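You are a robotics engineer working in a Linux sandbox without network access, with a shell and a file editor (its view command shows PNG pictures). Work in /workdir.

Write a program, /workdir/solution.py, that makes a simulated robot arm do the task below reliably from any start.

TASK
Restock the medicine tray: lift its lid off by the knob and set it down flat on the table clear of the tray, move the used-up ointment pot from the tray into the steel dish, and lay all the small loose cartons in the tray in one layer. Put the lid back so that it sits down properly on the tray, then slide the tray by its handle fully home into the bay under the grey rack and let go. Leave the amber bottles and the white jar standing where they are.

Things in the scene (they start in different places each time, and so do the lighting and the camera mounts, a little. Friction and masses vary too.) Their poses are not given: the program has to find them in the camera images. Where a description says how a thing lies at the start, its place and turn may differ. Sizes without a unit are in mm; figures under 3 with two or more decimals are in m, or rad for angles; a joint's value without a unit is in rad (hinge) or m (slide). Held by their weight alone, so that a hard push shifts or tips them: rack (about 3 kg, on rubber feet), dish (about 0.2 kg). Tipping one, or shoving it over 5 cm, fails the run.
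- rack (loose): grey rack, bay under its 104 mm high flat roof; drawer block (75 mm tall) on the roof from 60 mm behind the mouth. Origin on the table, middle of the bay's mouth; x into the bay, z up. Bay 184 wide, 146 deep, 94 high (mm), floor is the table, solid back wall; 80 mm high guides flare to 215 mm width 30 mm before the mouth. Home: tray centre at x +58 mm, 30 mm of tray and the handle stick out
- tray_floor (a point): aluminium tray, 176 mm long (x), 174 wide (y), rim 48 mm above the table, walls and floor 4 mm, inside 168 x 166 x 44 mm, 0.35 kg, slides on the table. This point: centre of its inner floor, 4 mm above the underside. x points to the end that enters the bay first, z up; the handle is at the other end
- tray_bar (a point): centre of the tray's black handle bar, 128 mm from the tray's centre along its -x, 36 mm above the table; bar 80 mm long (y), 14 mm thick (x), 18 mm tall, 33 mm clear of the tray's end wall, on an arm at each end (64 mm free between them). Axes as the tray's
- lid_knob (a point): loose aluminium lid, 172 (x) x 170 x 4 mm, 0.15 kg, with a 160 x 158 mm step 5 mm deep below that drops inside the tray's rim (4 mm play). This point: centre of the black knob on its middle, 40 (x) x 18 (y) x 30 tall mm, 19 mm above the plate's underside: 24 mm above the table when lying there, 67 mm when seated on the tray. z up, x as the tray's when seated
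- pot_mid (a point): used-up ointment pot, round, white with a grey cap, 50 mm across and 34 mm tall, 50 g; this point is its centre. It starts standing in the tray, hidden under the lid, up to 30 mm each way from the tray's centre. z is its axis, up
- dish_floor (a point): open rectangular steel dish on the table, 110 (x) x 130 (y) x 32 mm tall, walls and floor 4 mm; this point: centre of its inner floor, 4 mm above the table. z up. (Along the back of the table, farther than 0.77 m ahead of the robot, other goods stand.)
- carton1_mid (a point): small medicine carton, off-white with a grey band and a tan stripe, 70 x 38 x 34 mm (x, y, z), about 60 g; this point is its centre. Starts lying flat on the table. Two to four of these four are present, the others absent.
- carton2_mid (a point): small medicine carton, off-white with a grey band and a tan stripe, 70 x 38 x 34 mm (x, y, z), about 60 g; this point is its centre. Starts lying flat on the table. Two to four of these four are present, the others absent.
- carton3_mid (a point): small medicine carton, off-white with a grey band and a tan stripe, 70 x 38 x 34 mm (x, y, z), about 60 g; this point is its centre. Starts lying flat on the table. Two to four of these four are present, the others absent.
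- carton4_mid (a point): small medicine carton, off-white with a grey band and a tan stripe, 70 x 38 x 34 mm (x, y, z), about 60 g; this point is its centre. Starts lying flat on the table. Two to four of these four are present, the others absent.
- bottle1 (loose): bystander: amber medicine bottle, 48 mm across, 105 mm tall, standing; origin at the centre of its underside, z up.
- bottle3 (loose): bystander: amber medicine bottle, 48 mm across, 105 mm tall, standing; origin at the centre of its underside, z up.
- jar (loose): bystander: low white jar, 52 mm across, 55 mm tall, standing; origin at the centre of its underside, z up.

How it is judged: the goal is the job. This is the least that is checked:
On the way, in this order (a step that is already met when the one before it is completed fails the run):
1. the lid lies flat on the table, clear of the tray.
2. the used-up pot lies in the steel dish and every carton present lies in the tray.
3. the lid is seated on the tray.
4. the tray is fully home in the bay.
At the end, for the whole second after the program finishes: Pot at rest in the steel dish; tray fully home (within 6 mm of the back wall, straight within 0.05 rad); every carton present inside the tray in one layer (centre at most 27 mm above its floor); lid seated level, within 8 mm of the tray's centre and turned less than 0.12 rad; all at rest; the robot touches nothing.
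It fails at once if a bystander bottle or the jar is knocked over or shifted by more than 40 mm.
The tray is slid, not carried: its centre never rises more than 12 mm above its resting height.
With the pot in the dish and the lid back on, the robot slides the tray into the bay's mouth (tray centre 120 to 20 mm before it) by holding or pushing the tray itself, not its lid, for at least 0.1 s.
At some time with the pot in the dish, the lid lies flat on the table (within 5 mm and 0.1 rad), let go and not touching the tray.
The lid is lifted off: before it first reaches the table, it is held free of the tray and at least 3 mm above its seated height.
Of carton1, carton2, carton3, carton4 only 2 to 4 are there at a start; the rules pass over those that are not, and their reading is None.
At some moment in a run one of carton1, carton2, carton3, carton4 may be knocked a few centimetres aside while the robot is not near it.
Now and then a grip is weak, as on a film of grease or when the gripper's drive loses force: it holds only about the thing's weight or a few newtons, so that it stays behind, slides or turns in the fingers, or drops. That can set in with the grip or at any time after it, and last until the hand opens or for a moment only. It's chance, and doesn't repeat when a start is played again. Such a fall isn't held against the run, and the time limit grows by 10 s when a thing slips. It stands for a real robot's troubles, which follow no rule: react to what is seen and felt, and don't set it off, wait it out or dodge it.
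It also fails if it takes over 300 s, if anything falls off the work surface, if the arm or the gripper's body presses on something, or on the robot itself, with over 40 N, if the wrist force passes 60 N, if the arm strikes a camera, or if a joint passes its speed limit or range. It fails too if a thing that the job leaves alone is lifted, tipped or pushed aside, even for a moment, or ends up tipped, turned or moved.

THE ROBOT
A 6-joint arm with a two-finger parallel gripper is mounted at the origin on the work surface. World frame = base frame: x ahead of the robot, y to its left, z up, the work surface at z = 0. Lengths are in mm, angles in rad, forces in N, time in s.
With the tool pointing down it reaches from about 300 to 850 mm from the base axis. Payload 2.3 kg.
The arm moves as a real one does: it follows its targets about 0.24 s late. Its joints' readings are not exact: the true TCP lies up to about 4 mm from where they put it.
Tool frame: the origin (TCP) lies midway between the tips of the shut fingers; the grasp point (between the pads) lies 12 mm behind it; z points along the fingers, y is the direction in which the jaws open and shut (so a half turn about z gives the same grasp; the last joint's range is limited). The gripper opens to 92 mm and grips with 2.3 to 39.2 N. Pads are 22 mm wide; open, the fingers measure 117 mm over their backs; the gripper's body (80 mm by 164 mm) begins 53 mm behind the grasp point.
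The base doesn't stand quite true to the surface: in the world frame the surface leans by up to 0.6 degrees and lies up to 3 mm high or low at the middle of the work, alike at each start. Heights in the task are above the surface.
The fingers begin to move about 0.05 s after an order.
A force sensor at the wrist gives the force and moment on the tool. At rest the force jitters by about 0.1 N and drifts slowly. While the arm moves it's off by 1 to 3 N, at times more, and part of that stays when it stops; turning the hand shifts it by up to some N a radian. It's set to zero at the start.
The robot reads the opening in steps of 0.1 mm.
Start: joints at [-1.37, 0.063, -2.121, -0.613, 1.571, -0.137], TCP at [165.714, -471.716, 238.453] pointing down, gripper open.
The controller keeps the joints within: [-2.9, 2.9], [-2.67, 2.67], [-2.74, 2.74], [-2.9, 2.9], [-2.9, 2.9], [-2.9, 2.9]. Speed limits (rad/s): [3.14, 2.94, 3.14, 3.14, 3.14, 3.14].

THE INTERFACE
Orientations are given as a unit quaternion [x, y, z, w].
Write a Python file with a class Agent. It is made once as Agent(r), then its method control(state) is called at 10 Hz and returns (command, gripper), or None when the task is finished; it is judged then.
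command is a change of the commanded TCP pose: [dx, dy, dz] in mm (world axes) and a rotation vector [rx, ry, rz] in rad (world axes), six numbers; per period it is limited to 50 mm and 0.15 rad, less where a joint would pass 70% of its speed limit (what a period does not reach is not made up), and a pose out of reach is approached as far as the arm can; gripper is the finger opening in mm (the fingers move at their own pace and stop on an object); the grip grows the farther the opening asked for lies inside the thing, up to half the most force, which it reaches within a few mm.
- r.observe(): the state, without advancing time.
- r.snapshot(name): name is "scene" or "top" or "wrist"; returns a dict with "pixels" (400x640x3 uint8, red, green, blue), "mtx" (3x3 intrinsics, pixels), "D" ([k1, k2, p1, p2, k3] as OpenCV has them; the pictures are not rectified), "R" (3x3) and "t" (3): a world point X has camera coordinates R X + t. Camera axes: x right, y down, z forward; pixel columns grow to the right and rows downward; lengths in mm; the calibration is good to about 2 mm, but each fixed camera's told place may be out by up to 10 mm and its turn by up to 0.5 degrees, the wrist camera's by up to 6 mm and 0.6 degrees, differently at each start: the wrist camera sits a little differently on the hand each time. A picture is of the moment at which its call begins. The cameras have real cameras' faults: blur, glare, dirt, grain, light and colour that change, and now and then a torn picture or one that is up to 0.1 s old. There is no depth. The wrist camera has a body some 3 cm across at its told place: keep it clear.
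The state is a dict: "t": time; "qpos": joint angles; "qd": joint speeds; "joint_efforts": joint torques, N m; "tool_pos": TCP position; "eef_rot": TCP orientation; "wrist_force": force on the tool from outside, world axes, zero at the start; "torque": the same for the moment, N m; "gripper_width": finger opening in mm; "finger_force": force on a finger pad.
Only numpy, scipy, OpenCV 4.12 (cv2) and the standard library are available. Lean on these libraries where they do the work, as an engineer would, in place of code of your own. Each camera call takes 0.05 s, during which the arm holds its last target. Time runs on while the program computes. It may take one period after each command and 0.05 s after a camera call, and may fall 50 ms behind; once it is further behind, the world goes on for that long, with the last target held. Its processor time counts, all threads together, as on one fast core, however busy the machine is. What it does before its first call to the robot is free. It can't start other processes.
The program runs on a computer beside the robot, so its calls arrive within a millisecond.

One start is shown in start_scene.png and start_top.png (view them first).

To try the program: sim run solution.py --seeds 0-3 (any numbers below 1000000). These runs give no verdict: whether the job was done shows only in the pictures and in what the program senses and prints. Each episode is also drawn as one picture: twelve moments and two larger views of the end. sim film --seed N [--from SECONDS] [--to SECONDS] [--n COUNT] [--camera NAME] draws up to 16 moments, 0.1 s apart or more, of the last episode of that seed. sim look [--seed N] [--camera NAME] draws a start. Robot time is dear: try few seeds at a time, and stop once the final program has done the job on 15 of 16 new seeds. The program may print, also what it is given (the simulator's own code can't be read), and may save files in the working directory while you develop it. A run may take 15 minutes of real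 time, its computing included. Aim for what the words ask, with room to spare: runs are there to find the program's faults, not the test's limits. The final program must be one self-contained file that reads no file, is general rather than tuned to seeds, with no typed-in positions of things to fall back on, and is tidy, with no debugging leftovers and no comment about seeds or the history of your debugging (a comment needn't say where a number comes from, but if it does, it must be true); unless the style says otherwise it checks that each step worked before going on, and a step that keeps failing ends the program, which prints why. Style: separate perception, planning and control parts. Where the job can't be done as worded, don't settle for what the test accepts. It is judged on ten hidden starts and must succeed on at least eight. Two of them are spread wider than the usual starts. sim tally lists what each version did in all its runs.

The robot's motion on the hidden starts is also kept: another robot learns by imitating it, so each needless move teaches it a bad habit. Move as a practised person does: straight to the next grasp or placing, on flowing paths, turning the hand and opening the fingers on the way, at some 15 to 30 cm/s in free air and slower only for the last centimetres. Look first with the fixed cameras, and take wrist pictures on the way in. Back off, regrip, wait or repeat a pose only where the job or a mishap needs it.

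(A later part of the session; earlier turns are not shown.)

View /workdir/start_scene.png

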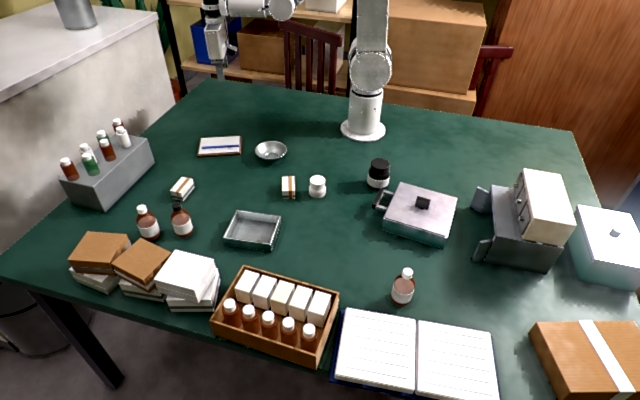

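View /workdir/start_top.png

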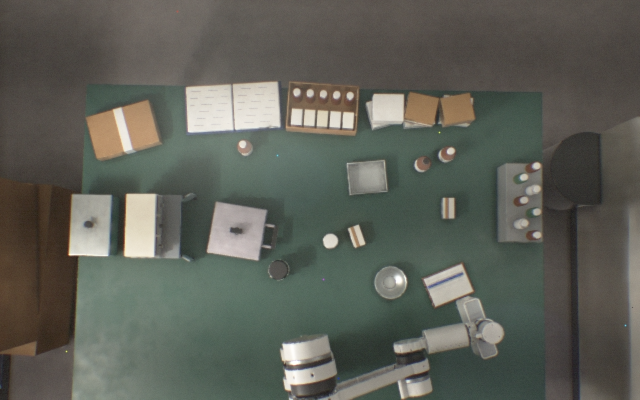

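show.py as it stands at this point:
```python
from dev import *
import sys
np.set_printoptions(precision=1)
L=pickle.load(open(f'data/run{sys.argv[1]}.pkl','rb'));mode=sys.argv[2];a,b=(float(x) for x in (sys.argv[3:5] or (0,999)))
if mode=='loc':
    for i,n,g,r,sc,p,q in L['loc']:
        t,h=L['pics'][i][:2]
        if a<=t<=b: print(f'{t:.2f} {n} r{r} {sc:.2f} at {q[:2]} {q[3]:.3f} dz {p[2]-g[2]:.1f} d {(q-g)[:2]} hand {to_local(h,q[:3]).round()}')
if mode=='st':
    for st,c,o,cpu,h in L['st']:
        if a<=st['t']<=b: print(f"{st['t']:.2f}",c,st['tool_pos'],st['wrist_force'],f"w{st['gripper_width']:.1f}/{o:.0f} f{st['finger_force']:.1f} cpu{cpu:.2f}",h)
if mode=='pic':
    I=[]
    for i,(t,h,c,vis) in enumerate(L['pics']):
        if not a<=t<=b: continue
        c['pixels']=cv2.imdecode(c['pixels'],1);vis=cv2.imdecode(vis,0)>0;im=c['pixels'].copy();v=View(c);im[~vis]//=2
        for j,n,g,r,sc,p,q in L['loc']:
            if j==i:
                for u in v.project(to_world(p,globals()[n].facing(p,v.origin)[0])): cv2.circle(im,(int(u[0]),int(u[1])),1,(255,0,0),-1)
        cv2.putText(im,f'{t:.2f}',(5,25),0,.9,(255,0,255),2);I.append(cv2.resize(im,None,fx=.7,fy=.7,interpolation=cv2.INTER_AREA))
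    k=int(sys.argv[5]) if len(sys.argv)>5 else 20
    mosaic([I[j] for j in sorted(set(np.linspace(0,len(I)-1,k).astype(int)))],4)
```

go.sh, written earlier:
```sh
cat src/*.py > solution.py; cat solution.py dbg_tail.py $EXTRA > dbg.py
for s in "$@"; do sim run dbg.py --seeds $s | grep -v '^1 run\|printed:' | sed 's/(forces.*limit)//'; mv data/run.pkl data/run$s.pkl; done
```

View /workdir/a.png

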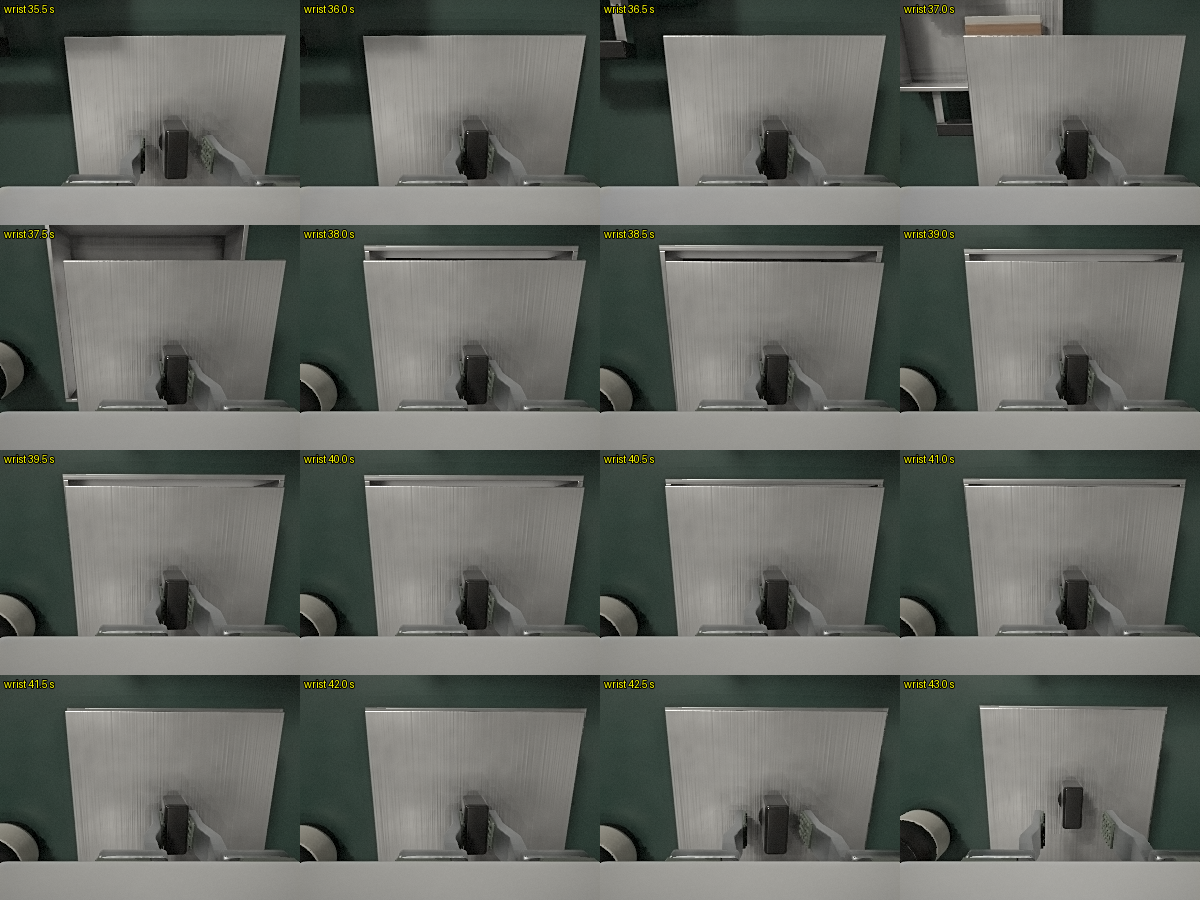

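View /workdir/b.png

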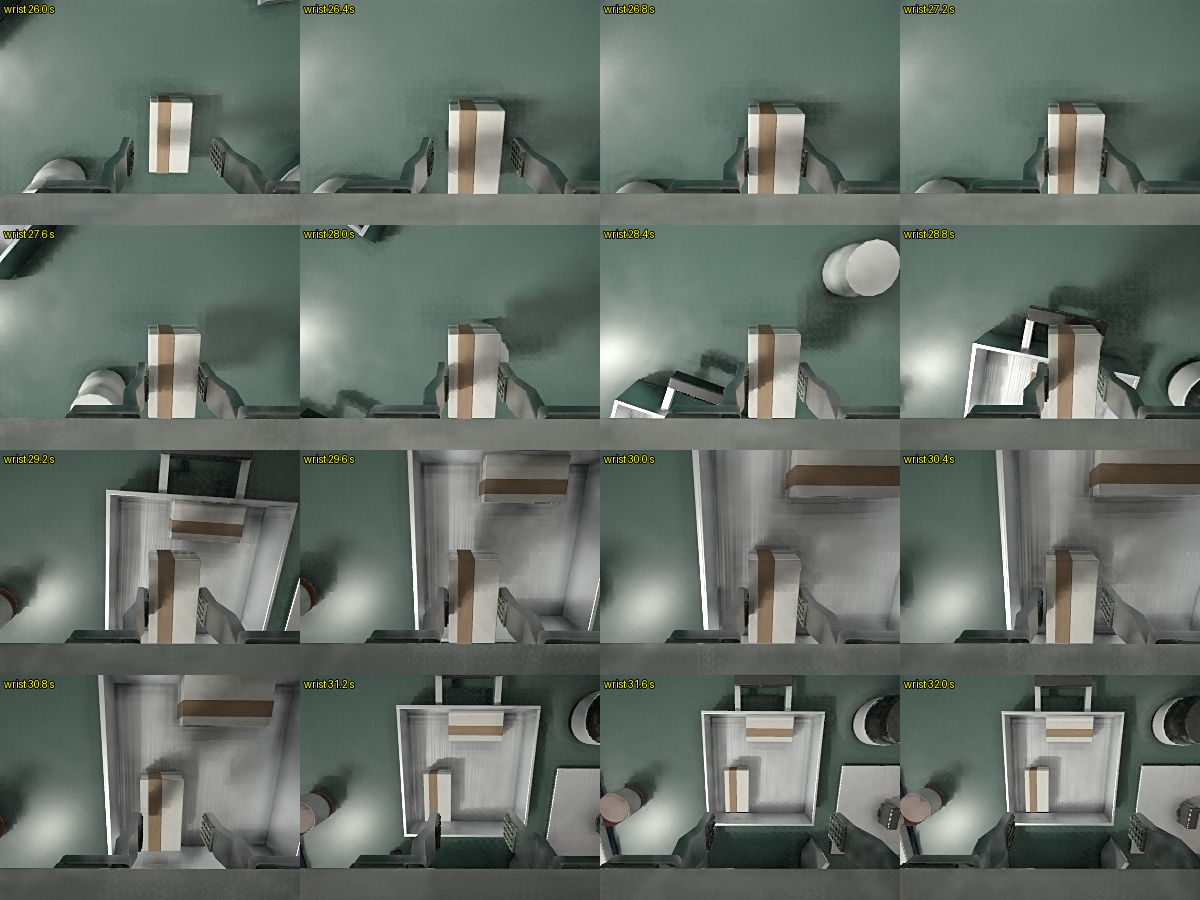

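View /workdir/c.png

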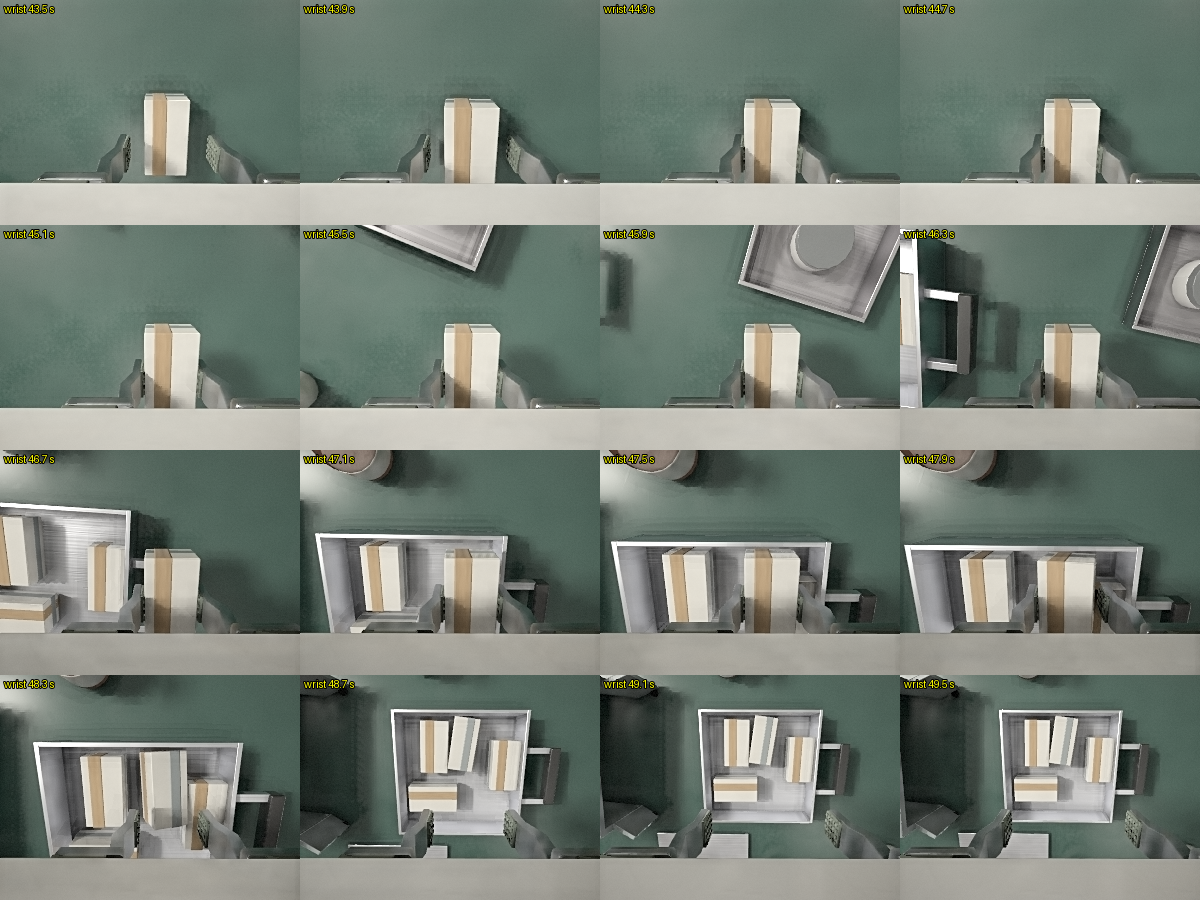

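```bash
cd /workdir && a=$(sim film --seed 3002 --from 4 --to 34 --n 16 --camera top | cut -d' ' -f2); b=$(sim film --seed 3002 --from 10 --to 14.5 --n 16 --camera wrist| cut -d' ' -f2); c=$(sim film --seed 3006 --from 39.5 --to 47 --n 16 --camera top| cut -d' ' -f2); cp $b b.png; python3 - $a $c <<'E'
import cv2,sys,numpy as np
for f,o in zip(sys.argv[1:],'ac'):
    im=cv2.imread(f);h,w=im.shape[0]//4,im.shape[1]//4
    cv2.imwrite(o+'.png',np.vstack([np.hstack([cv2.resize(im[i*h:i*h+150,j*w:j*w+200],None,fx=2.4,fy=2.4,interpolation=cv2.INTER_CUBIC) for j in range(4)]) for i in range(4)]))
E
grep -n "def striped" -A22 solution.py
```

View /workdir/a.png

View /workdir/b.png

View /workdir/c.png

```text
464:    def striped(self, view, least_score, least_stripe):
465-        found = []
466-        for match in search(view, CARTON, self.CENTRE, self.EXTENT, yaw_range(CARTON), self.CELL, 14):
467-            if match.score < least_score or match.pose[0] > GOODS_X:
468-                continue
469-            pose = refine(view, CARTON, on_table(match.pose), radii=(2, 2)).pose
470-            stripe = min(stripe_contrast(view, match._replace(pose=pose)), end_contrast(view, pose))
471-            if stripe > least_stripe and all(box_distance(p, CARTON.half, pose[:2]) > 15 for p in found):
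472-                found.append(pose)
473-        return found
474-
475-    def bystanders(self, known):
476-        """Everything on the table outside the known (pose, half size) boxes, as (x, y, radius, height)."""
477-        top, scene = self.views
478-        cell = 3.0
479-        xy = np.stack(np.meshgrid(np.arange(0, 850, cell), np.arange(-750, 750, cell), indexing="ij"), -1)
480-        mask = sample(clutter_mask(top), top.project(np.dstack([xy, np.full(xy.shape[:2], 45.0)])))
481-        mask = (mask > 0.5).astype(np.uint8)
482-        for pose, half in known:
483-            corners = to_world(pose, rectangle(2 * half[0] + 14, 2 * half[1] + 14, 0))[:, :2]
484-            cv2.fillConvexPoly(mask, ((corners - xy[0, 0]) / cell)[:, ::-1].round().astype(np.int32), 0)
485-        depth = cv2.distanceTransform(mask, cv2.DIST_L2, 5) * cell
486-        summit = depth >= cv2.dilate(depth, np.ones((9, 9)))
```

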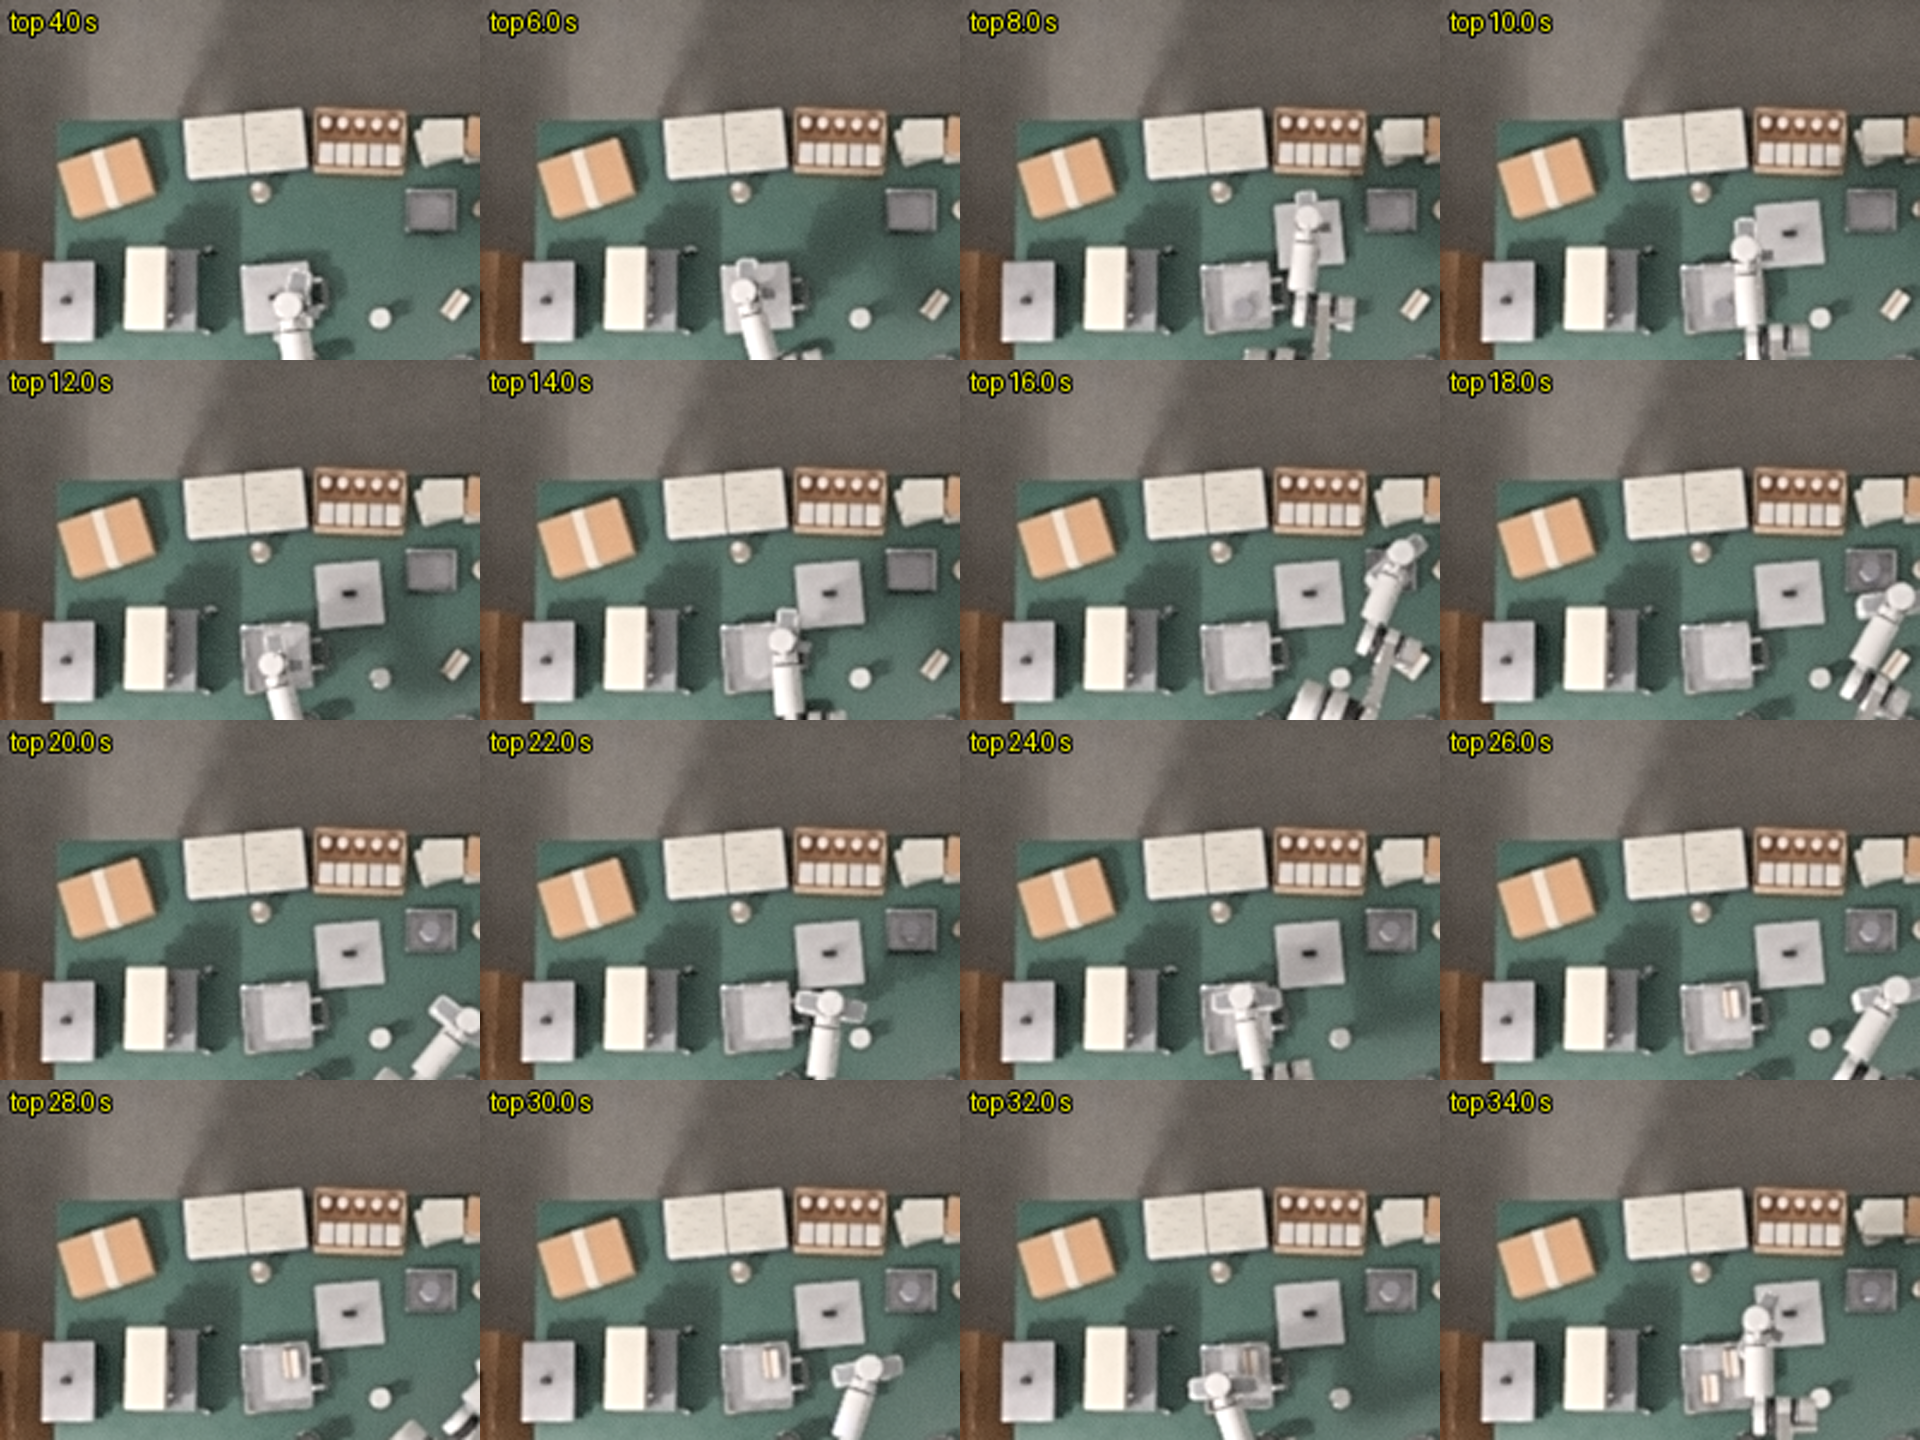

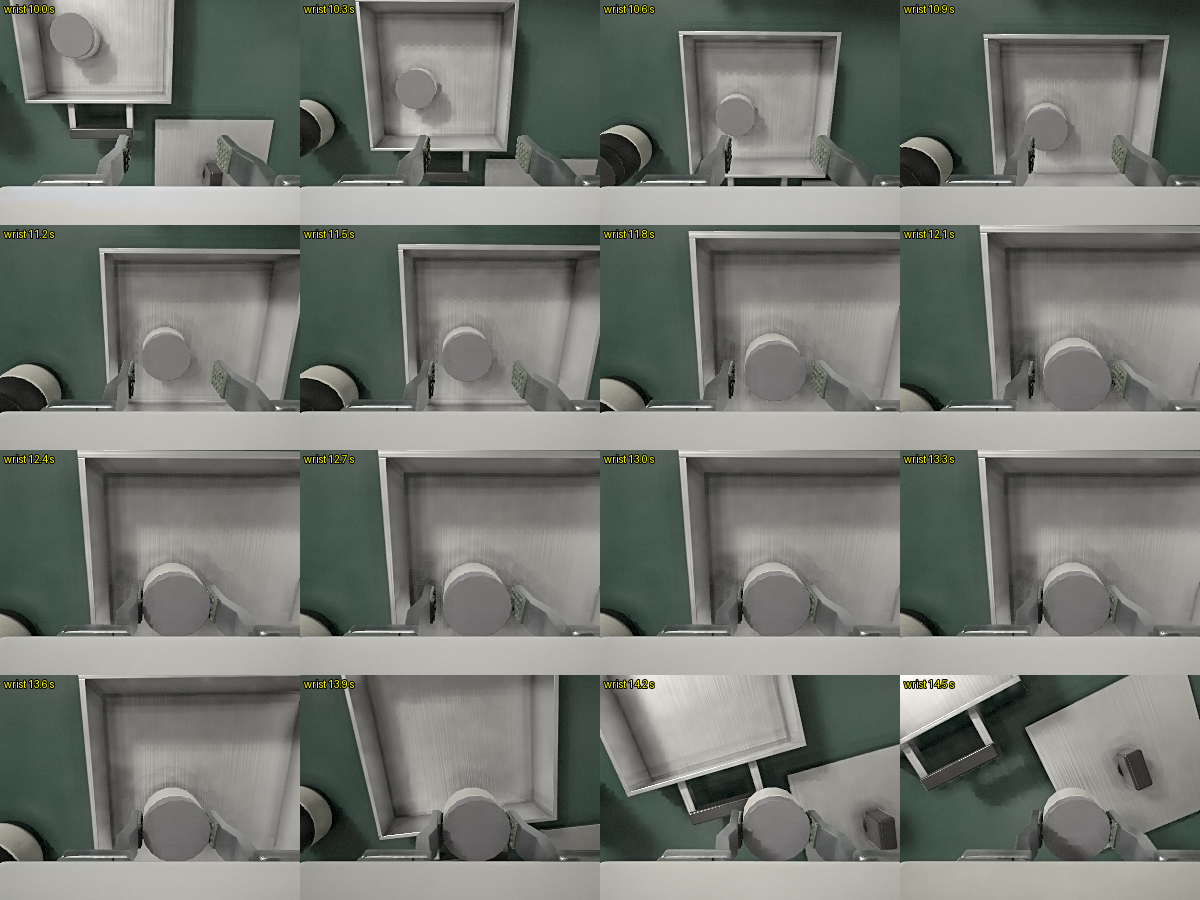

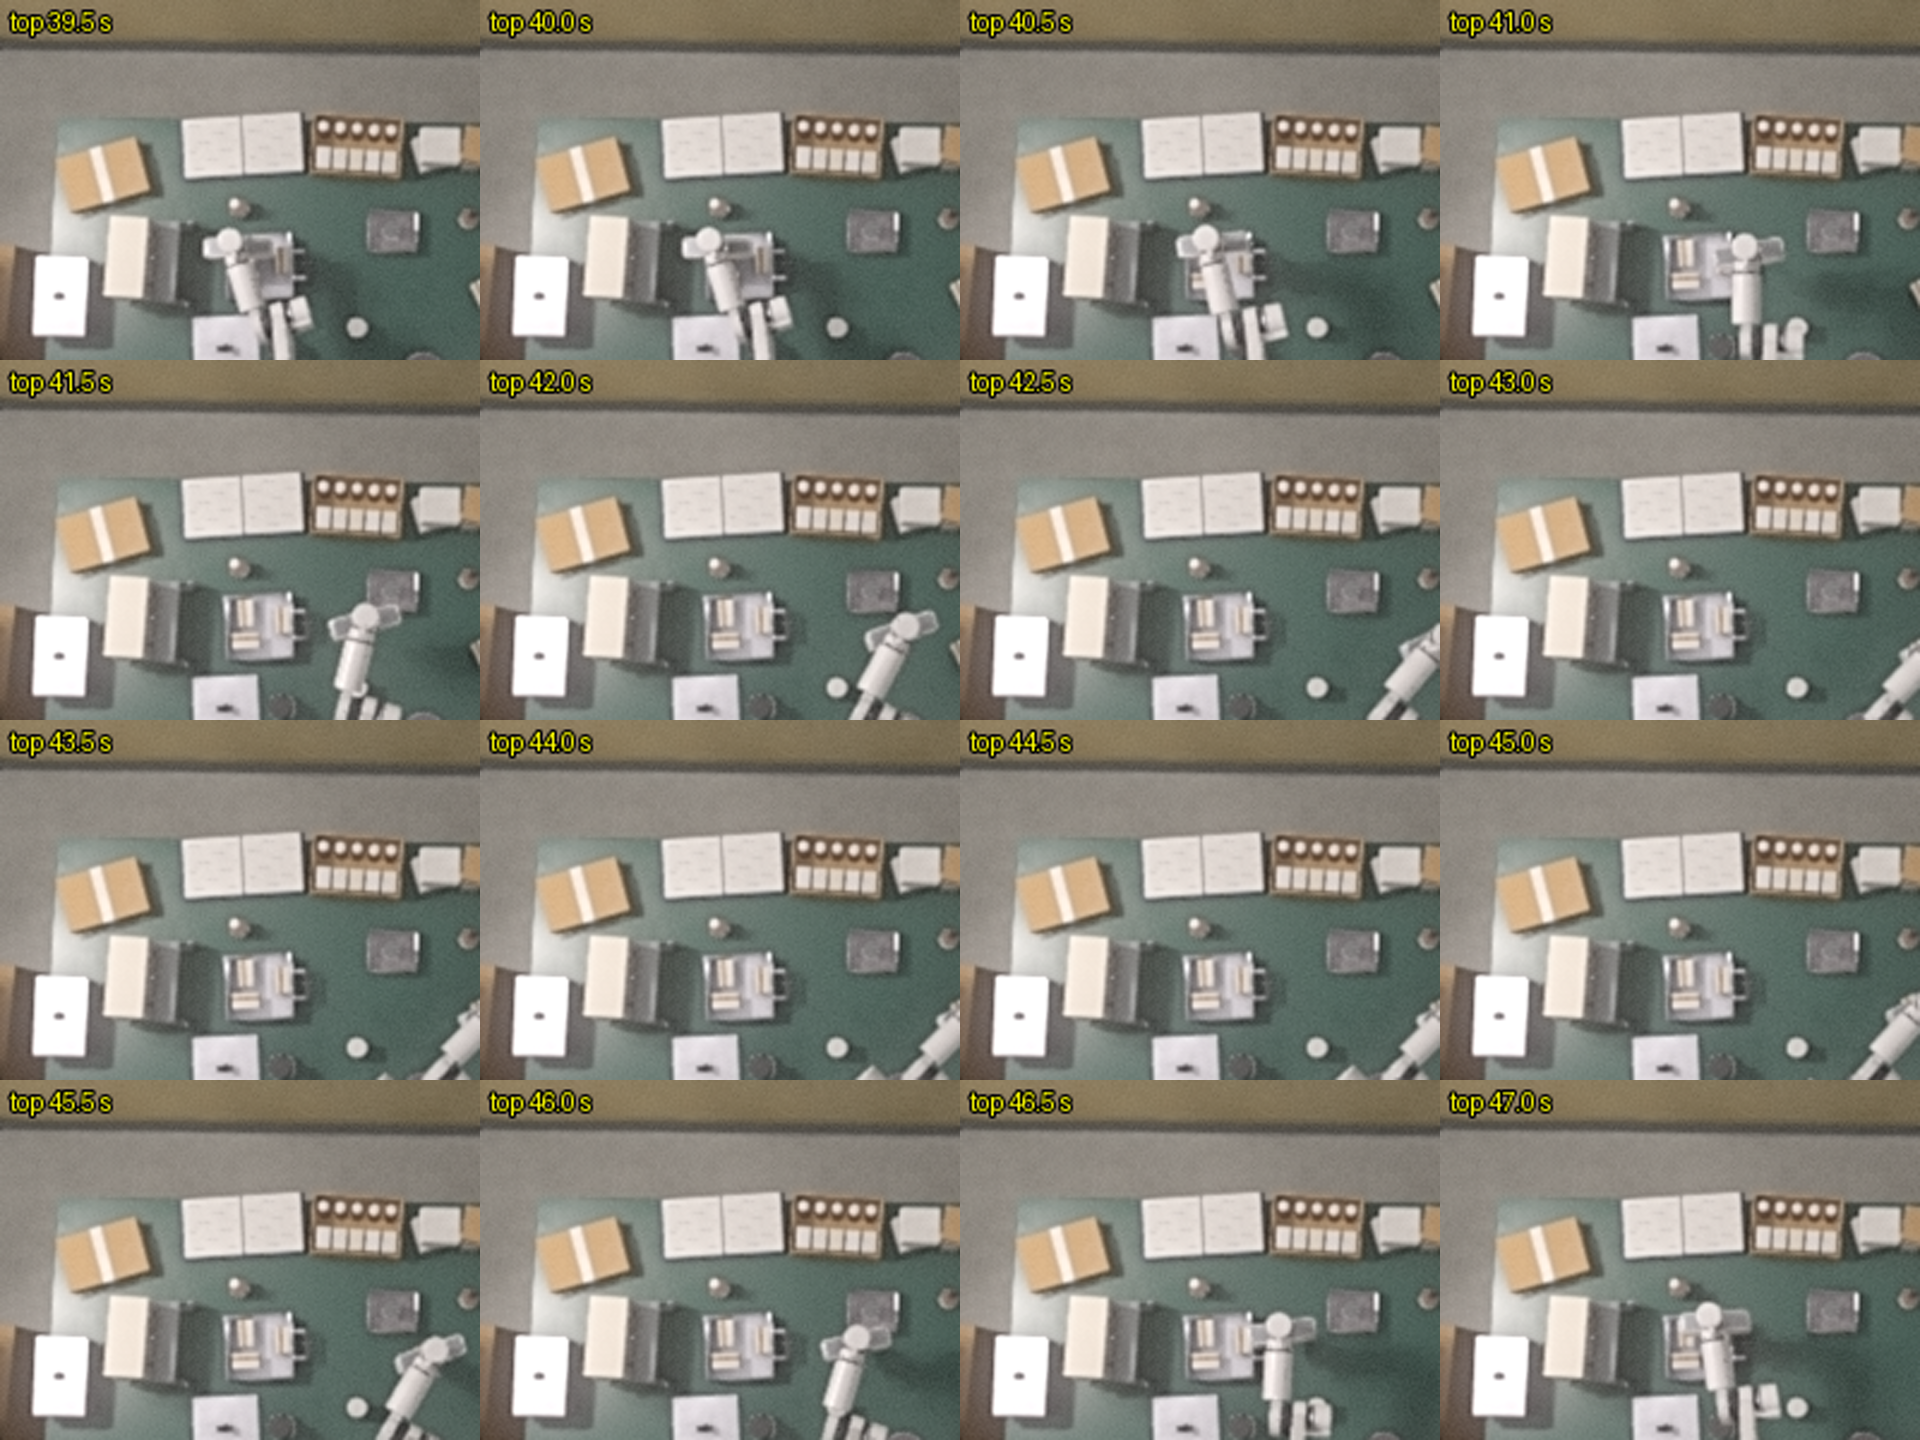

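```bash
cd /workdir && c=$(sim film --seed 3006 --from 23 --to 38 --n 16 --camera top| cut -d' ' -f2); python3 - $c <<'E'
import cv2,sys,numpy as np
for f,o in zip(sys.argv[1:],'c'):
    im=cv2.imread(f);h,w=im.shape[0]//4,im.shape[1]//4
    cv2.imwrite(o+'.png',np.vstack([np.hstack([cv2.resize(im[i*h:i*h+150,j*w:j*w+200],None,fx=2,fy=2,interpolation=cv2.INTER_CUBIC) for j in range(4)]) for i in range(4)]))
E
cat >> dbg_tail.py <<'E'
_gl=_A.glance_at_cartons
def _g(s,h):
    v0=s.survey.views[0];P=[c.pose.copy() for c in s.world.packed]
    yield from _gl(s,h)
    v=s.survey.views[0]
    if v is not v0: _L.setdefault('top',[]).append((s.arm.state['t'],s.arm.pose,s.world.tray.pose.copy(),P,dict(pixels=v.pixels.astype('u1'),mtx=v.K,D=v.D,R=v.R,t=v.t)))
Agent.glance_at_cartons=_g
E
sh go.sh 3002 3006; python3 show.py 3002 loc 4 13; python3 show.py 3002 pic 9.5 13 12
```

View /workdir/c.png

View /workdir/m.png

```text
seed 3002: ran (47.51 s, 0.66 s of it while the program computed)
  peaks : {'wrist_N': 13.78, 'joint_speed': 0.48}
    MOVED False [ 489.05 -440.68    5.46    0.25] [ 484.96 -406.35    5.31    0.23]
    Done: the tray is restocked and home.
    packed [array([-31.05, -30.22,  -1.55]), array([28.88, 30.12, -1.57])] lid [-1.89  0.51 43.   -0.  ] tray [56.03  0.09 -0.38  0.01]
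seed 3002 drawn, picture: /workdir/pics/film_84_3002.png
seed 3006: ran (68.67 s, 1.02 s of it while the program computed)
  peaks : {'wrist_N': 44.85, 'joint_speed': 0.49}
    26.6 s: the grip on the carton is failing; gripping it again.
    49.0 s, trying to pack a carton: the carton touched down early.
      spot carton True [583.18 219.15   4.47  -0.05] 1 True
      spot carton True [559.29 158.09   4.9    0.05] 0 True
    Done: the tray is restocked and home.
    packed [array([-66.98, -14.14,  -1.59]), array([35.15, 35.95, -3.14]), array([ 32.83, -38.95,  -1.59]), array([ -7.54, -41.81,  -1.68])] lid [-3.34  0.51 43.    0.  ] tray [57.57 -0.56 -0.46 -0.  ]
seed 3006 drawn, picture: /workdir/pics/film_85_3006.png
4.01 LID r24 0.58 at [453.5 185.7] 1.613 dz 3.4 d [  6.7 -16.8] hand [  54.  -22. -173.]
4.16 LID r24 0.61 at [453.6 197.6] 1.644 dz 5.9 d [ 0.  11.9] hand [  35.  -19. -156.]
4.31 LID r12 0.58 at [453.9 195.8] 1.640 dz 5.0 d [ 0.4 -1.8] hand [  13.  -14. -140.]
4.46 LID r12 0.65 at [453.7 194.1] 1.640 dz 6.0 d [-0.2 -1.7] hand [   3.   -8. -124.]
7.21 LID r0 0.90 at [561.9  70.2] 1.628 dz 0.2 d [ 0.2 -0.3] hand [ -0.  -0. -18.]
8.76 LID r0 0.88 at [622.8  -1.3] 1.631 dz 0.2 d [ 0.4 -0.5] hand [ -0.   0. -20.]
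10.11 POT r40 0.29 at [425.6 183.4] 0.000 dz 0.3 d [-28.6 -10.8] hand [  63.   84. -127.]
10.11 OPEN_TRAY r12 0.54 at [454.4 194.6] 1.640 dz 9.6 d [0.2 0.5] hand [  72.   55. -131.]
10.26 POT r40 0.36 at [424.  183.7] 0.000 dz -3.8 d [-30.2 -10.5] hand [  33.   63. -127.]
10.26 OPEN_TRAY r12 0.73 at [454.9 191.5] 1.646 dz 9.8 d [ 0.7 -2.7] hand [  39.   32. -131.]
10.41 POT r40 0.30 at [415.1 205.2] -0.000 dz 1.0 d [-39.1  11.1] hand [  35.   55. -126.]
10.41 OPEN_TRAY r12 0.60 at [452.2 196.5] 1.630 dz 3.1 d [-2.   2.4] hand [  24.   19. -130.]
10.56 POT r40 0.29 at [419.  210.8] 0.000 dz -2.5 d [-35.2  16.6] hand [  28.   42. -120.]
10.56 OPEN_TRAY r12 0.76 at [455.1 195.3] 1.636 dz 2.7 d [0.8 1.1] hand [  10.    7. -124.]
10.71 POT r70 0.51 at [426.4 180.8] 0.000 dz -2.5 d [-27.8 -13.4] hand [  -8.   32. -106.]
10.71 OPEN_TRAY r12 0.73 at [455.7 193.6] 1.636 dz 2.8 d [ 1.5 -0.6] hand [   2.    1. -110.]
10.86 POT r70 0.58 at [426.4 182. ] 1.642 dz -6.9 d [0.  1.2] hand [ -9.  30. -90.]
10.86 OPEN_TRAY r12 0.70 at [455.4 193.9] 1.637 dz 1.6 d [ 1.2 -0.3] hand [  1.   0. -94.]
11.01 POT r12 0.61 at [426.4 180.7] 1.642 dz -3.6 d [-0.  -1.3] hand [-10.  28. -76.]
11.01 OPEN_TRAY r12 0.72 at [455.7 193.4] 1.635 dz 2.4 d [ 1.5 -0.8] hand [  1.  -2. -80.]
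11.21 POT r12 0.69 at [426.6 180.7] 1.642 dz -3.0 d [0.2 0. ] hand [ -8.  19. -67.]
11.21 OPEN_TRAY r12 0.72 at [455.5 193.2] 1.637 dz 2.4 d [ 1.3 -0.9] hand [  2. -10. -71.]
11.36 POT r12 0.59 at [427.  181.1] 1.642 dz -4.5 d [0.4 0.4] hand [ -5.  11. -67.]
11.36 OPEN_TRAY r12 0.69 at [455.4 192.8] 1.638 dz 3.4 d [ 1.2 -1.4] hand [  5. -18. -71.]
11.51 POT r12 0.67 at [426.9 180.9] 1.642 dz -4.5 d [-0.2 -0.2] hand [ -2.   3. -66.]
11.51 OPEN_TRAY r12 0.72 at [455.3 193.5] 1.638 dz 1.7 d [ 1.1 -0.7] hand [  9. -26. -70.]
```

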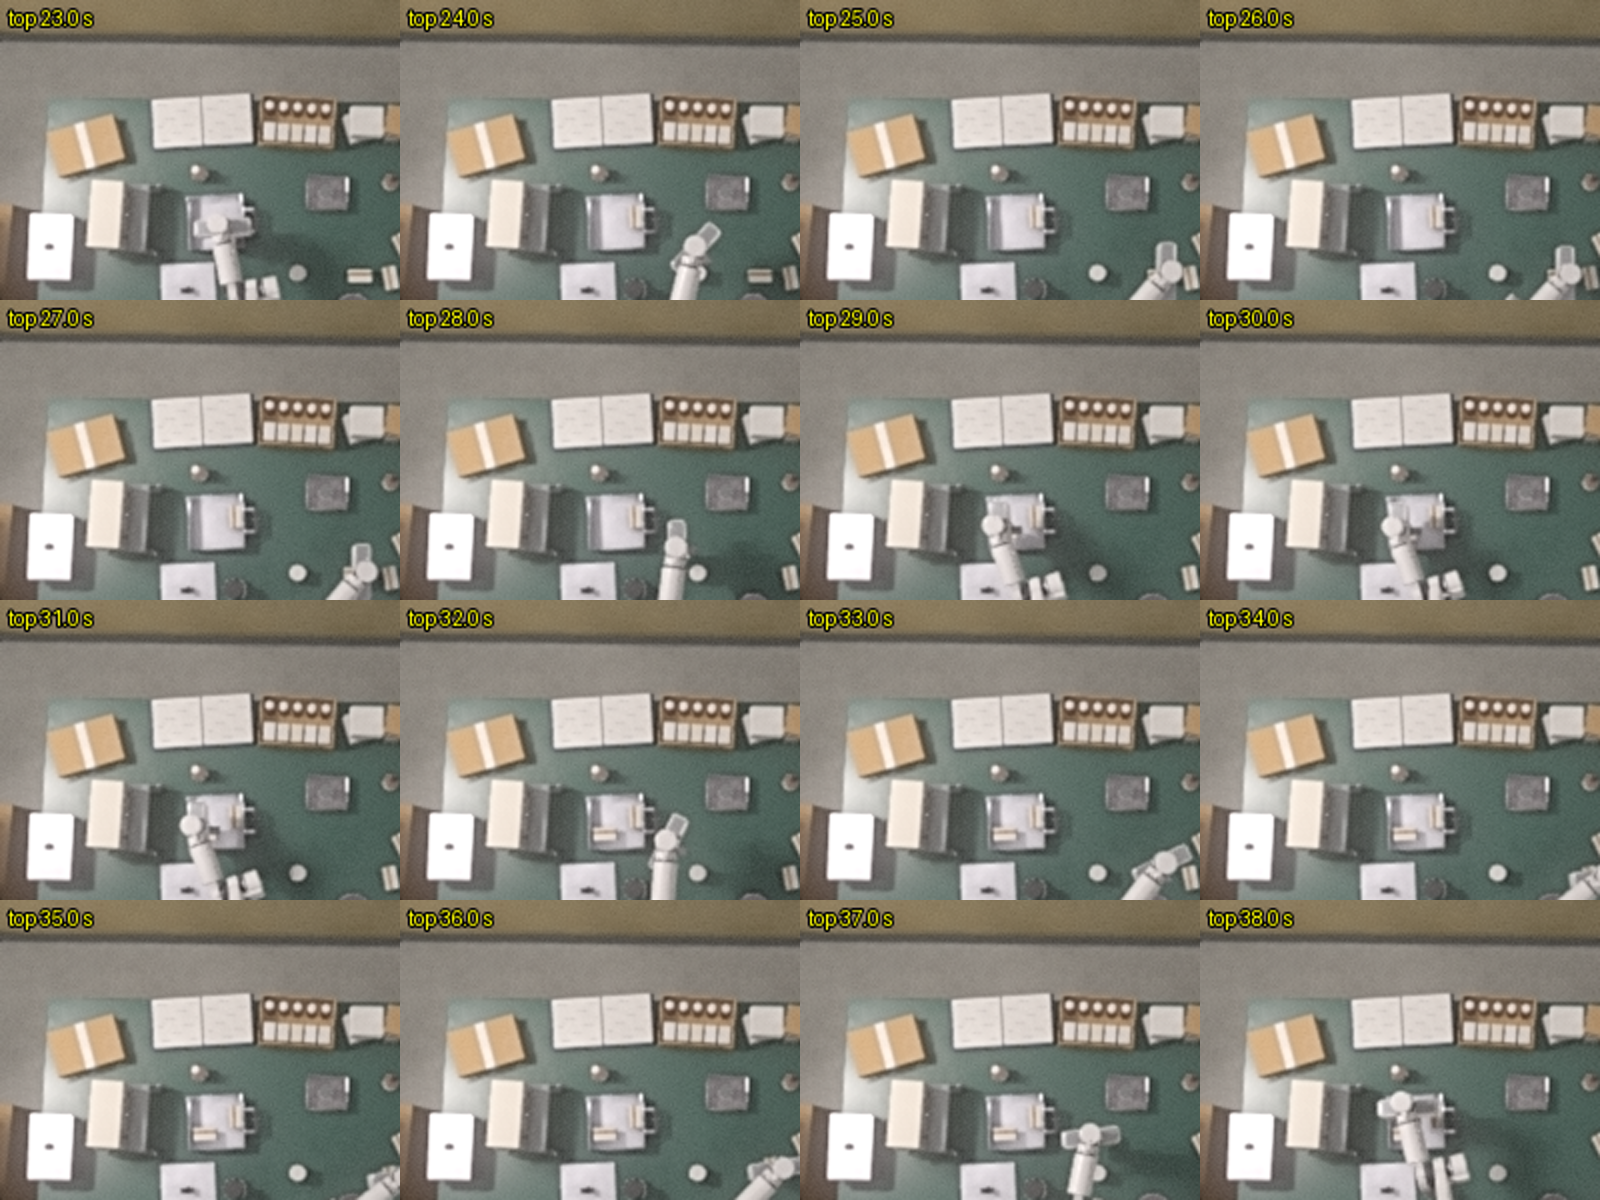

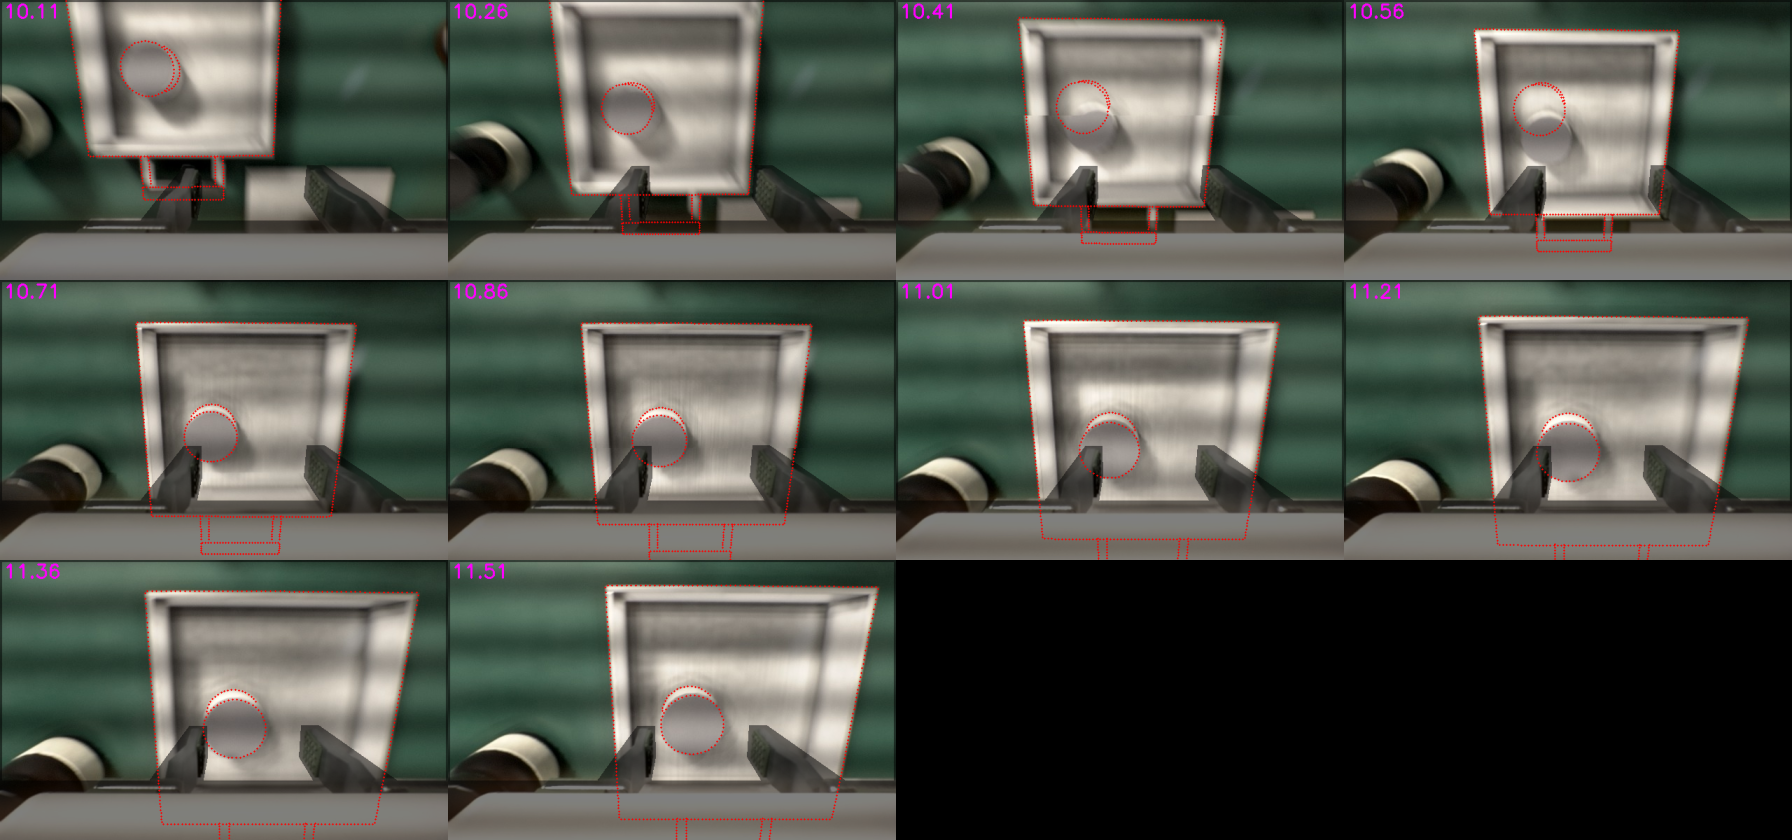

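```bash
cd /workdir && python3 show.py 3006 st 21.8 24.2; python3 show.py 3006 loc 17 26; cp $(sim film --seed 3006 --from 21.8 --to 24.05 --n 16 --camera wrist| cut -d' ' -f2) c.png
```

View /workdir/c.png

```text
21.89 [509.6 183.6  17.7   0.1] [509.2 183.   22. ] [ 0.1 -0.8 -0.8] w37.9/24 f19.6 cpu0.00 carton
21.99 [509.6 183.6  17.7   0.1] [509.7 183.3  20.3] [ 0.1 -0.5 -0.4] w37.9/24 f19.6 cpu0.00 carton
22.09 [509.6 183.6  17.7   0.1] [509.9 183.5  19.6] [ 0.5 -0.5 -0.2] w37.9/24 f19.6 cpu0.00 carton
22.19 [509.6 183.6  17.7   0.1] [509.9 183.5  19.1] [ 0.2 -0.6 -0.4] w37.9/24 f19.6 cpu0.00 carton
22.29 [509.6 183.6  17.7   0.1] [509.9 183.6  18.8] [ 0.2 -0.7 -0.4] w37.9/24 f19.6 cpu0.00 carton
22.39 [509.6 183.6  17.7   0.1] [509.8 183.5  18.4] [ 0.3 -0.6 -0.6] w37.9/47 f19.6 cpu0.00 None
22.49 [509.6 183.6  19.    0.1] [509.8 183.5  18.3] [-0.1 -0.4  0.3] w40.7/47 f0.0 cpu0.09 None
22.69 [509.6 183.6  26.9   0.1] [509.8 183.5  18.2] [ 0.1 -0.6  0.2] w46.9/47 f0.0 cpu0.00 None
22.79 [509.5 183.4  44.6   0.1] [509.9 183.5  18.3] [ 0.5 -0.6 -0. ] w46.9/47 f0.0 cpu0.00 None
22.89 [508.1 178.9  69.7   0.1] [509.6 183.5  20.2] [ 0.3 -0.9 -0.1] w46.9/47 f0.0 cpu0.00 None
22.99 [504.1 165.8  95.9   0.1] [509.4 183.4  28.3] [ 0.  -0.8 -0.9] w46.9/47 f0.0 cpu0.00 None
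23.09 [497.5 144.1 116.2   0.2] [509.1 182.7  44.1] [-0.8 -0.5 -1. ] w46.9/47 f0.0 cpu0.00 None
23.19 [489.6 118.5 127.    0.3] [508.4 177.6  66.3] [-0.8  0.7  0.4] w46.9/62 f0.0 cpu0.00 None
23.29 [481.7  92.7 129.6   0.4] [506.3 165.7  90.7] [0.1 0.8 0.9] w49.8/62 f0.0 cpu0.00 None
23.39 [473.9  66.8 129.6   0.5] [501.7 147.1 111.2] [ 1.2 -1.1 -0.7] w59.5/62 f0.0 cpu0.00 None
23.49 [466.   41.  129.6   0.6] [495.1 124.2 124.1] [-1.4  0.5  0.2] w61.7/62 f0.0 cpu0.00 None
23.59 [458.1  15.2 129.6   0.7] [487.2  99.4 129.6] [-0.2 -0.5  2.4] w62.0/62 f0.0 cpu0.00 None
23.69 [450.2 -10.6 129.6   0.8] [478.2  73.9 130.4] [-0.6 -1.2 -1. ] w62.0/62 f0.0 cpu0.00 None
23.79 [442.3 -36.4 129.6   0.9] [470.   48.2 130.7] [ 0.5 -0.1  0.3] w62.0/62 f0.0 cpu0.00 None
23.89 [434.4 -62.3 129.6   1. ] [462.1  22.5 130.9] [-0.4  1.1 -1. ] w62.0/62 f0.0 cpu0.00 None
23.99 [426.5 -88.1 129.6   1. ] [454.3  -3.3 130.9] [ 1.4 -1.  -0.7] w62.0/62 f0.0 cpu0.00 None
24.09 [ 418.6 -113.9  129.6    1.1] [446.4 -29.1 131. ] [ 1.9 -1.6 -0. ] w62.0/62 f0.0 cpu0.00 None
24.19 [ 410.7 -139.7  129.6    1.2] [438.6 -54.9 131. ] [ 0.1 -1.1  0.8] w62.0/62 f0.0 cpu0.00 None
17.14 CARTON r24 0.82 at [ 560.8 -284.9] -0.361 dz 2.7 d [-8.3  0. ] hand [ -10.   -7. -107.]
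20.64 CARTON r0 0.88 at [525.3  55.1] -0.058 dz 0.0 d [1.4 0.3] hand [  4. -20. -13.]
22.54 CARTON r0 0.72 at [510.3 183.6] 0.064 dz -0.4 d [1.7 0. ] hand [  0.   0. -14.]
24.79 CARTON r24 0.87 at [ 376.  -242.4] -1.556 dz 6.9 d [-4.  -2.5] hand [ -39.   12. -127.]
24.94 CARTON r24 0.79 at [ 376.2 -243.5] -1.556 dz 7.7 d [-3.9 -3.6] hand [ -16.    9. -119.]
```

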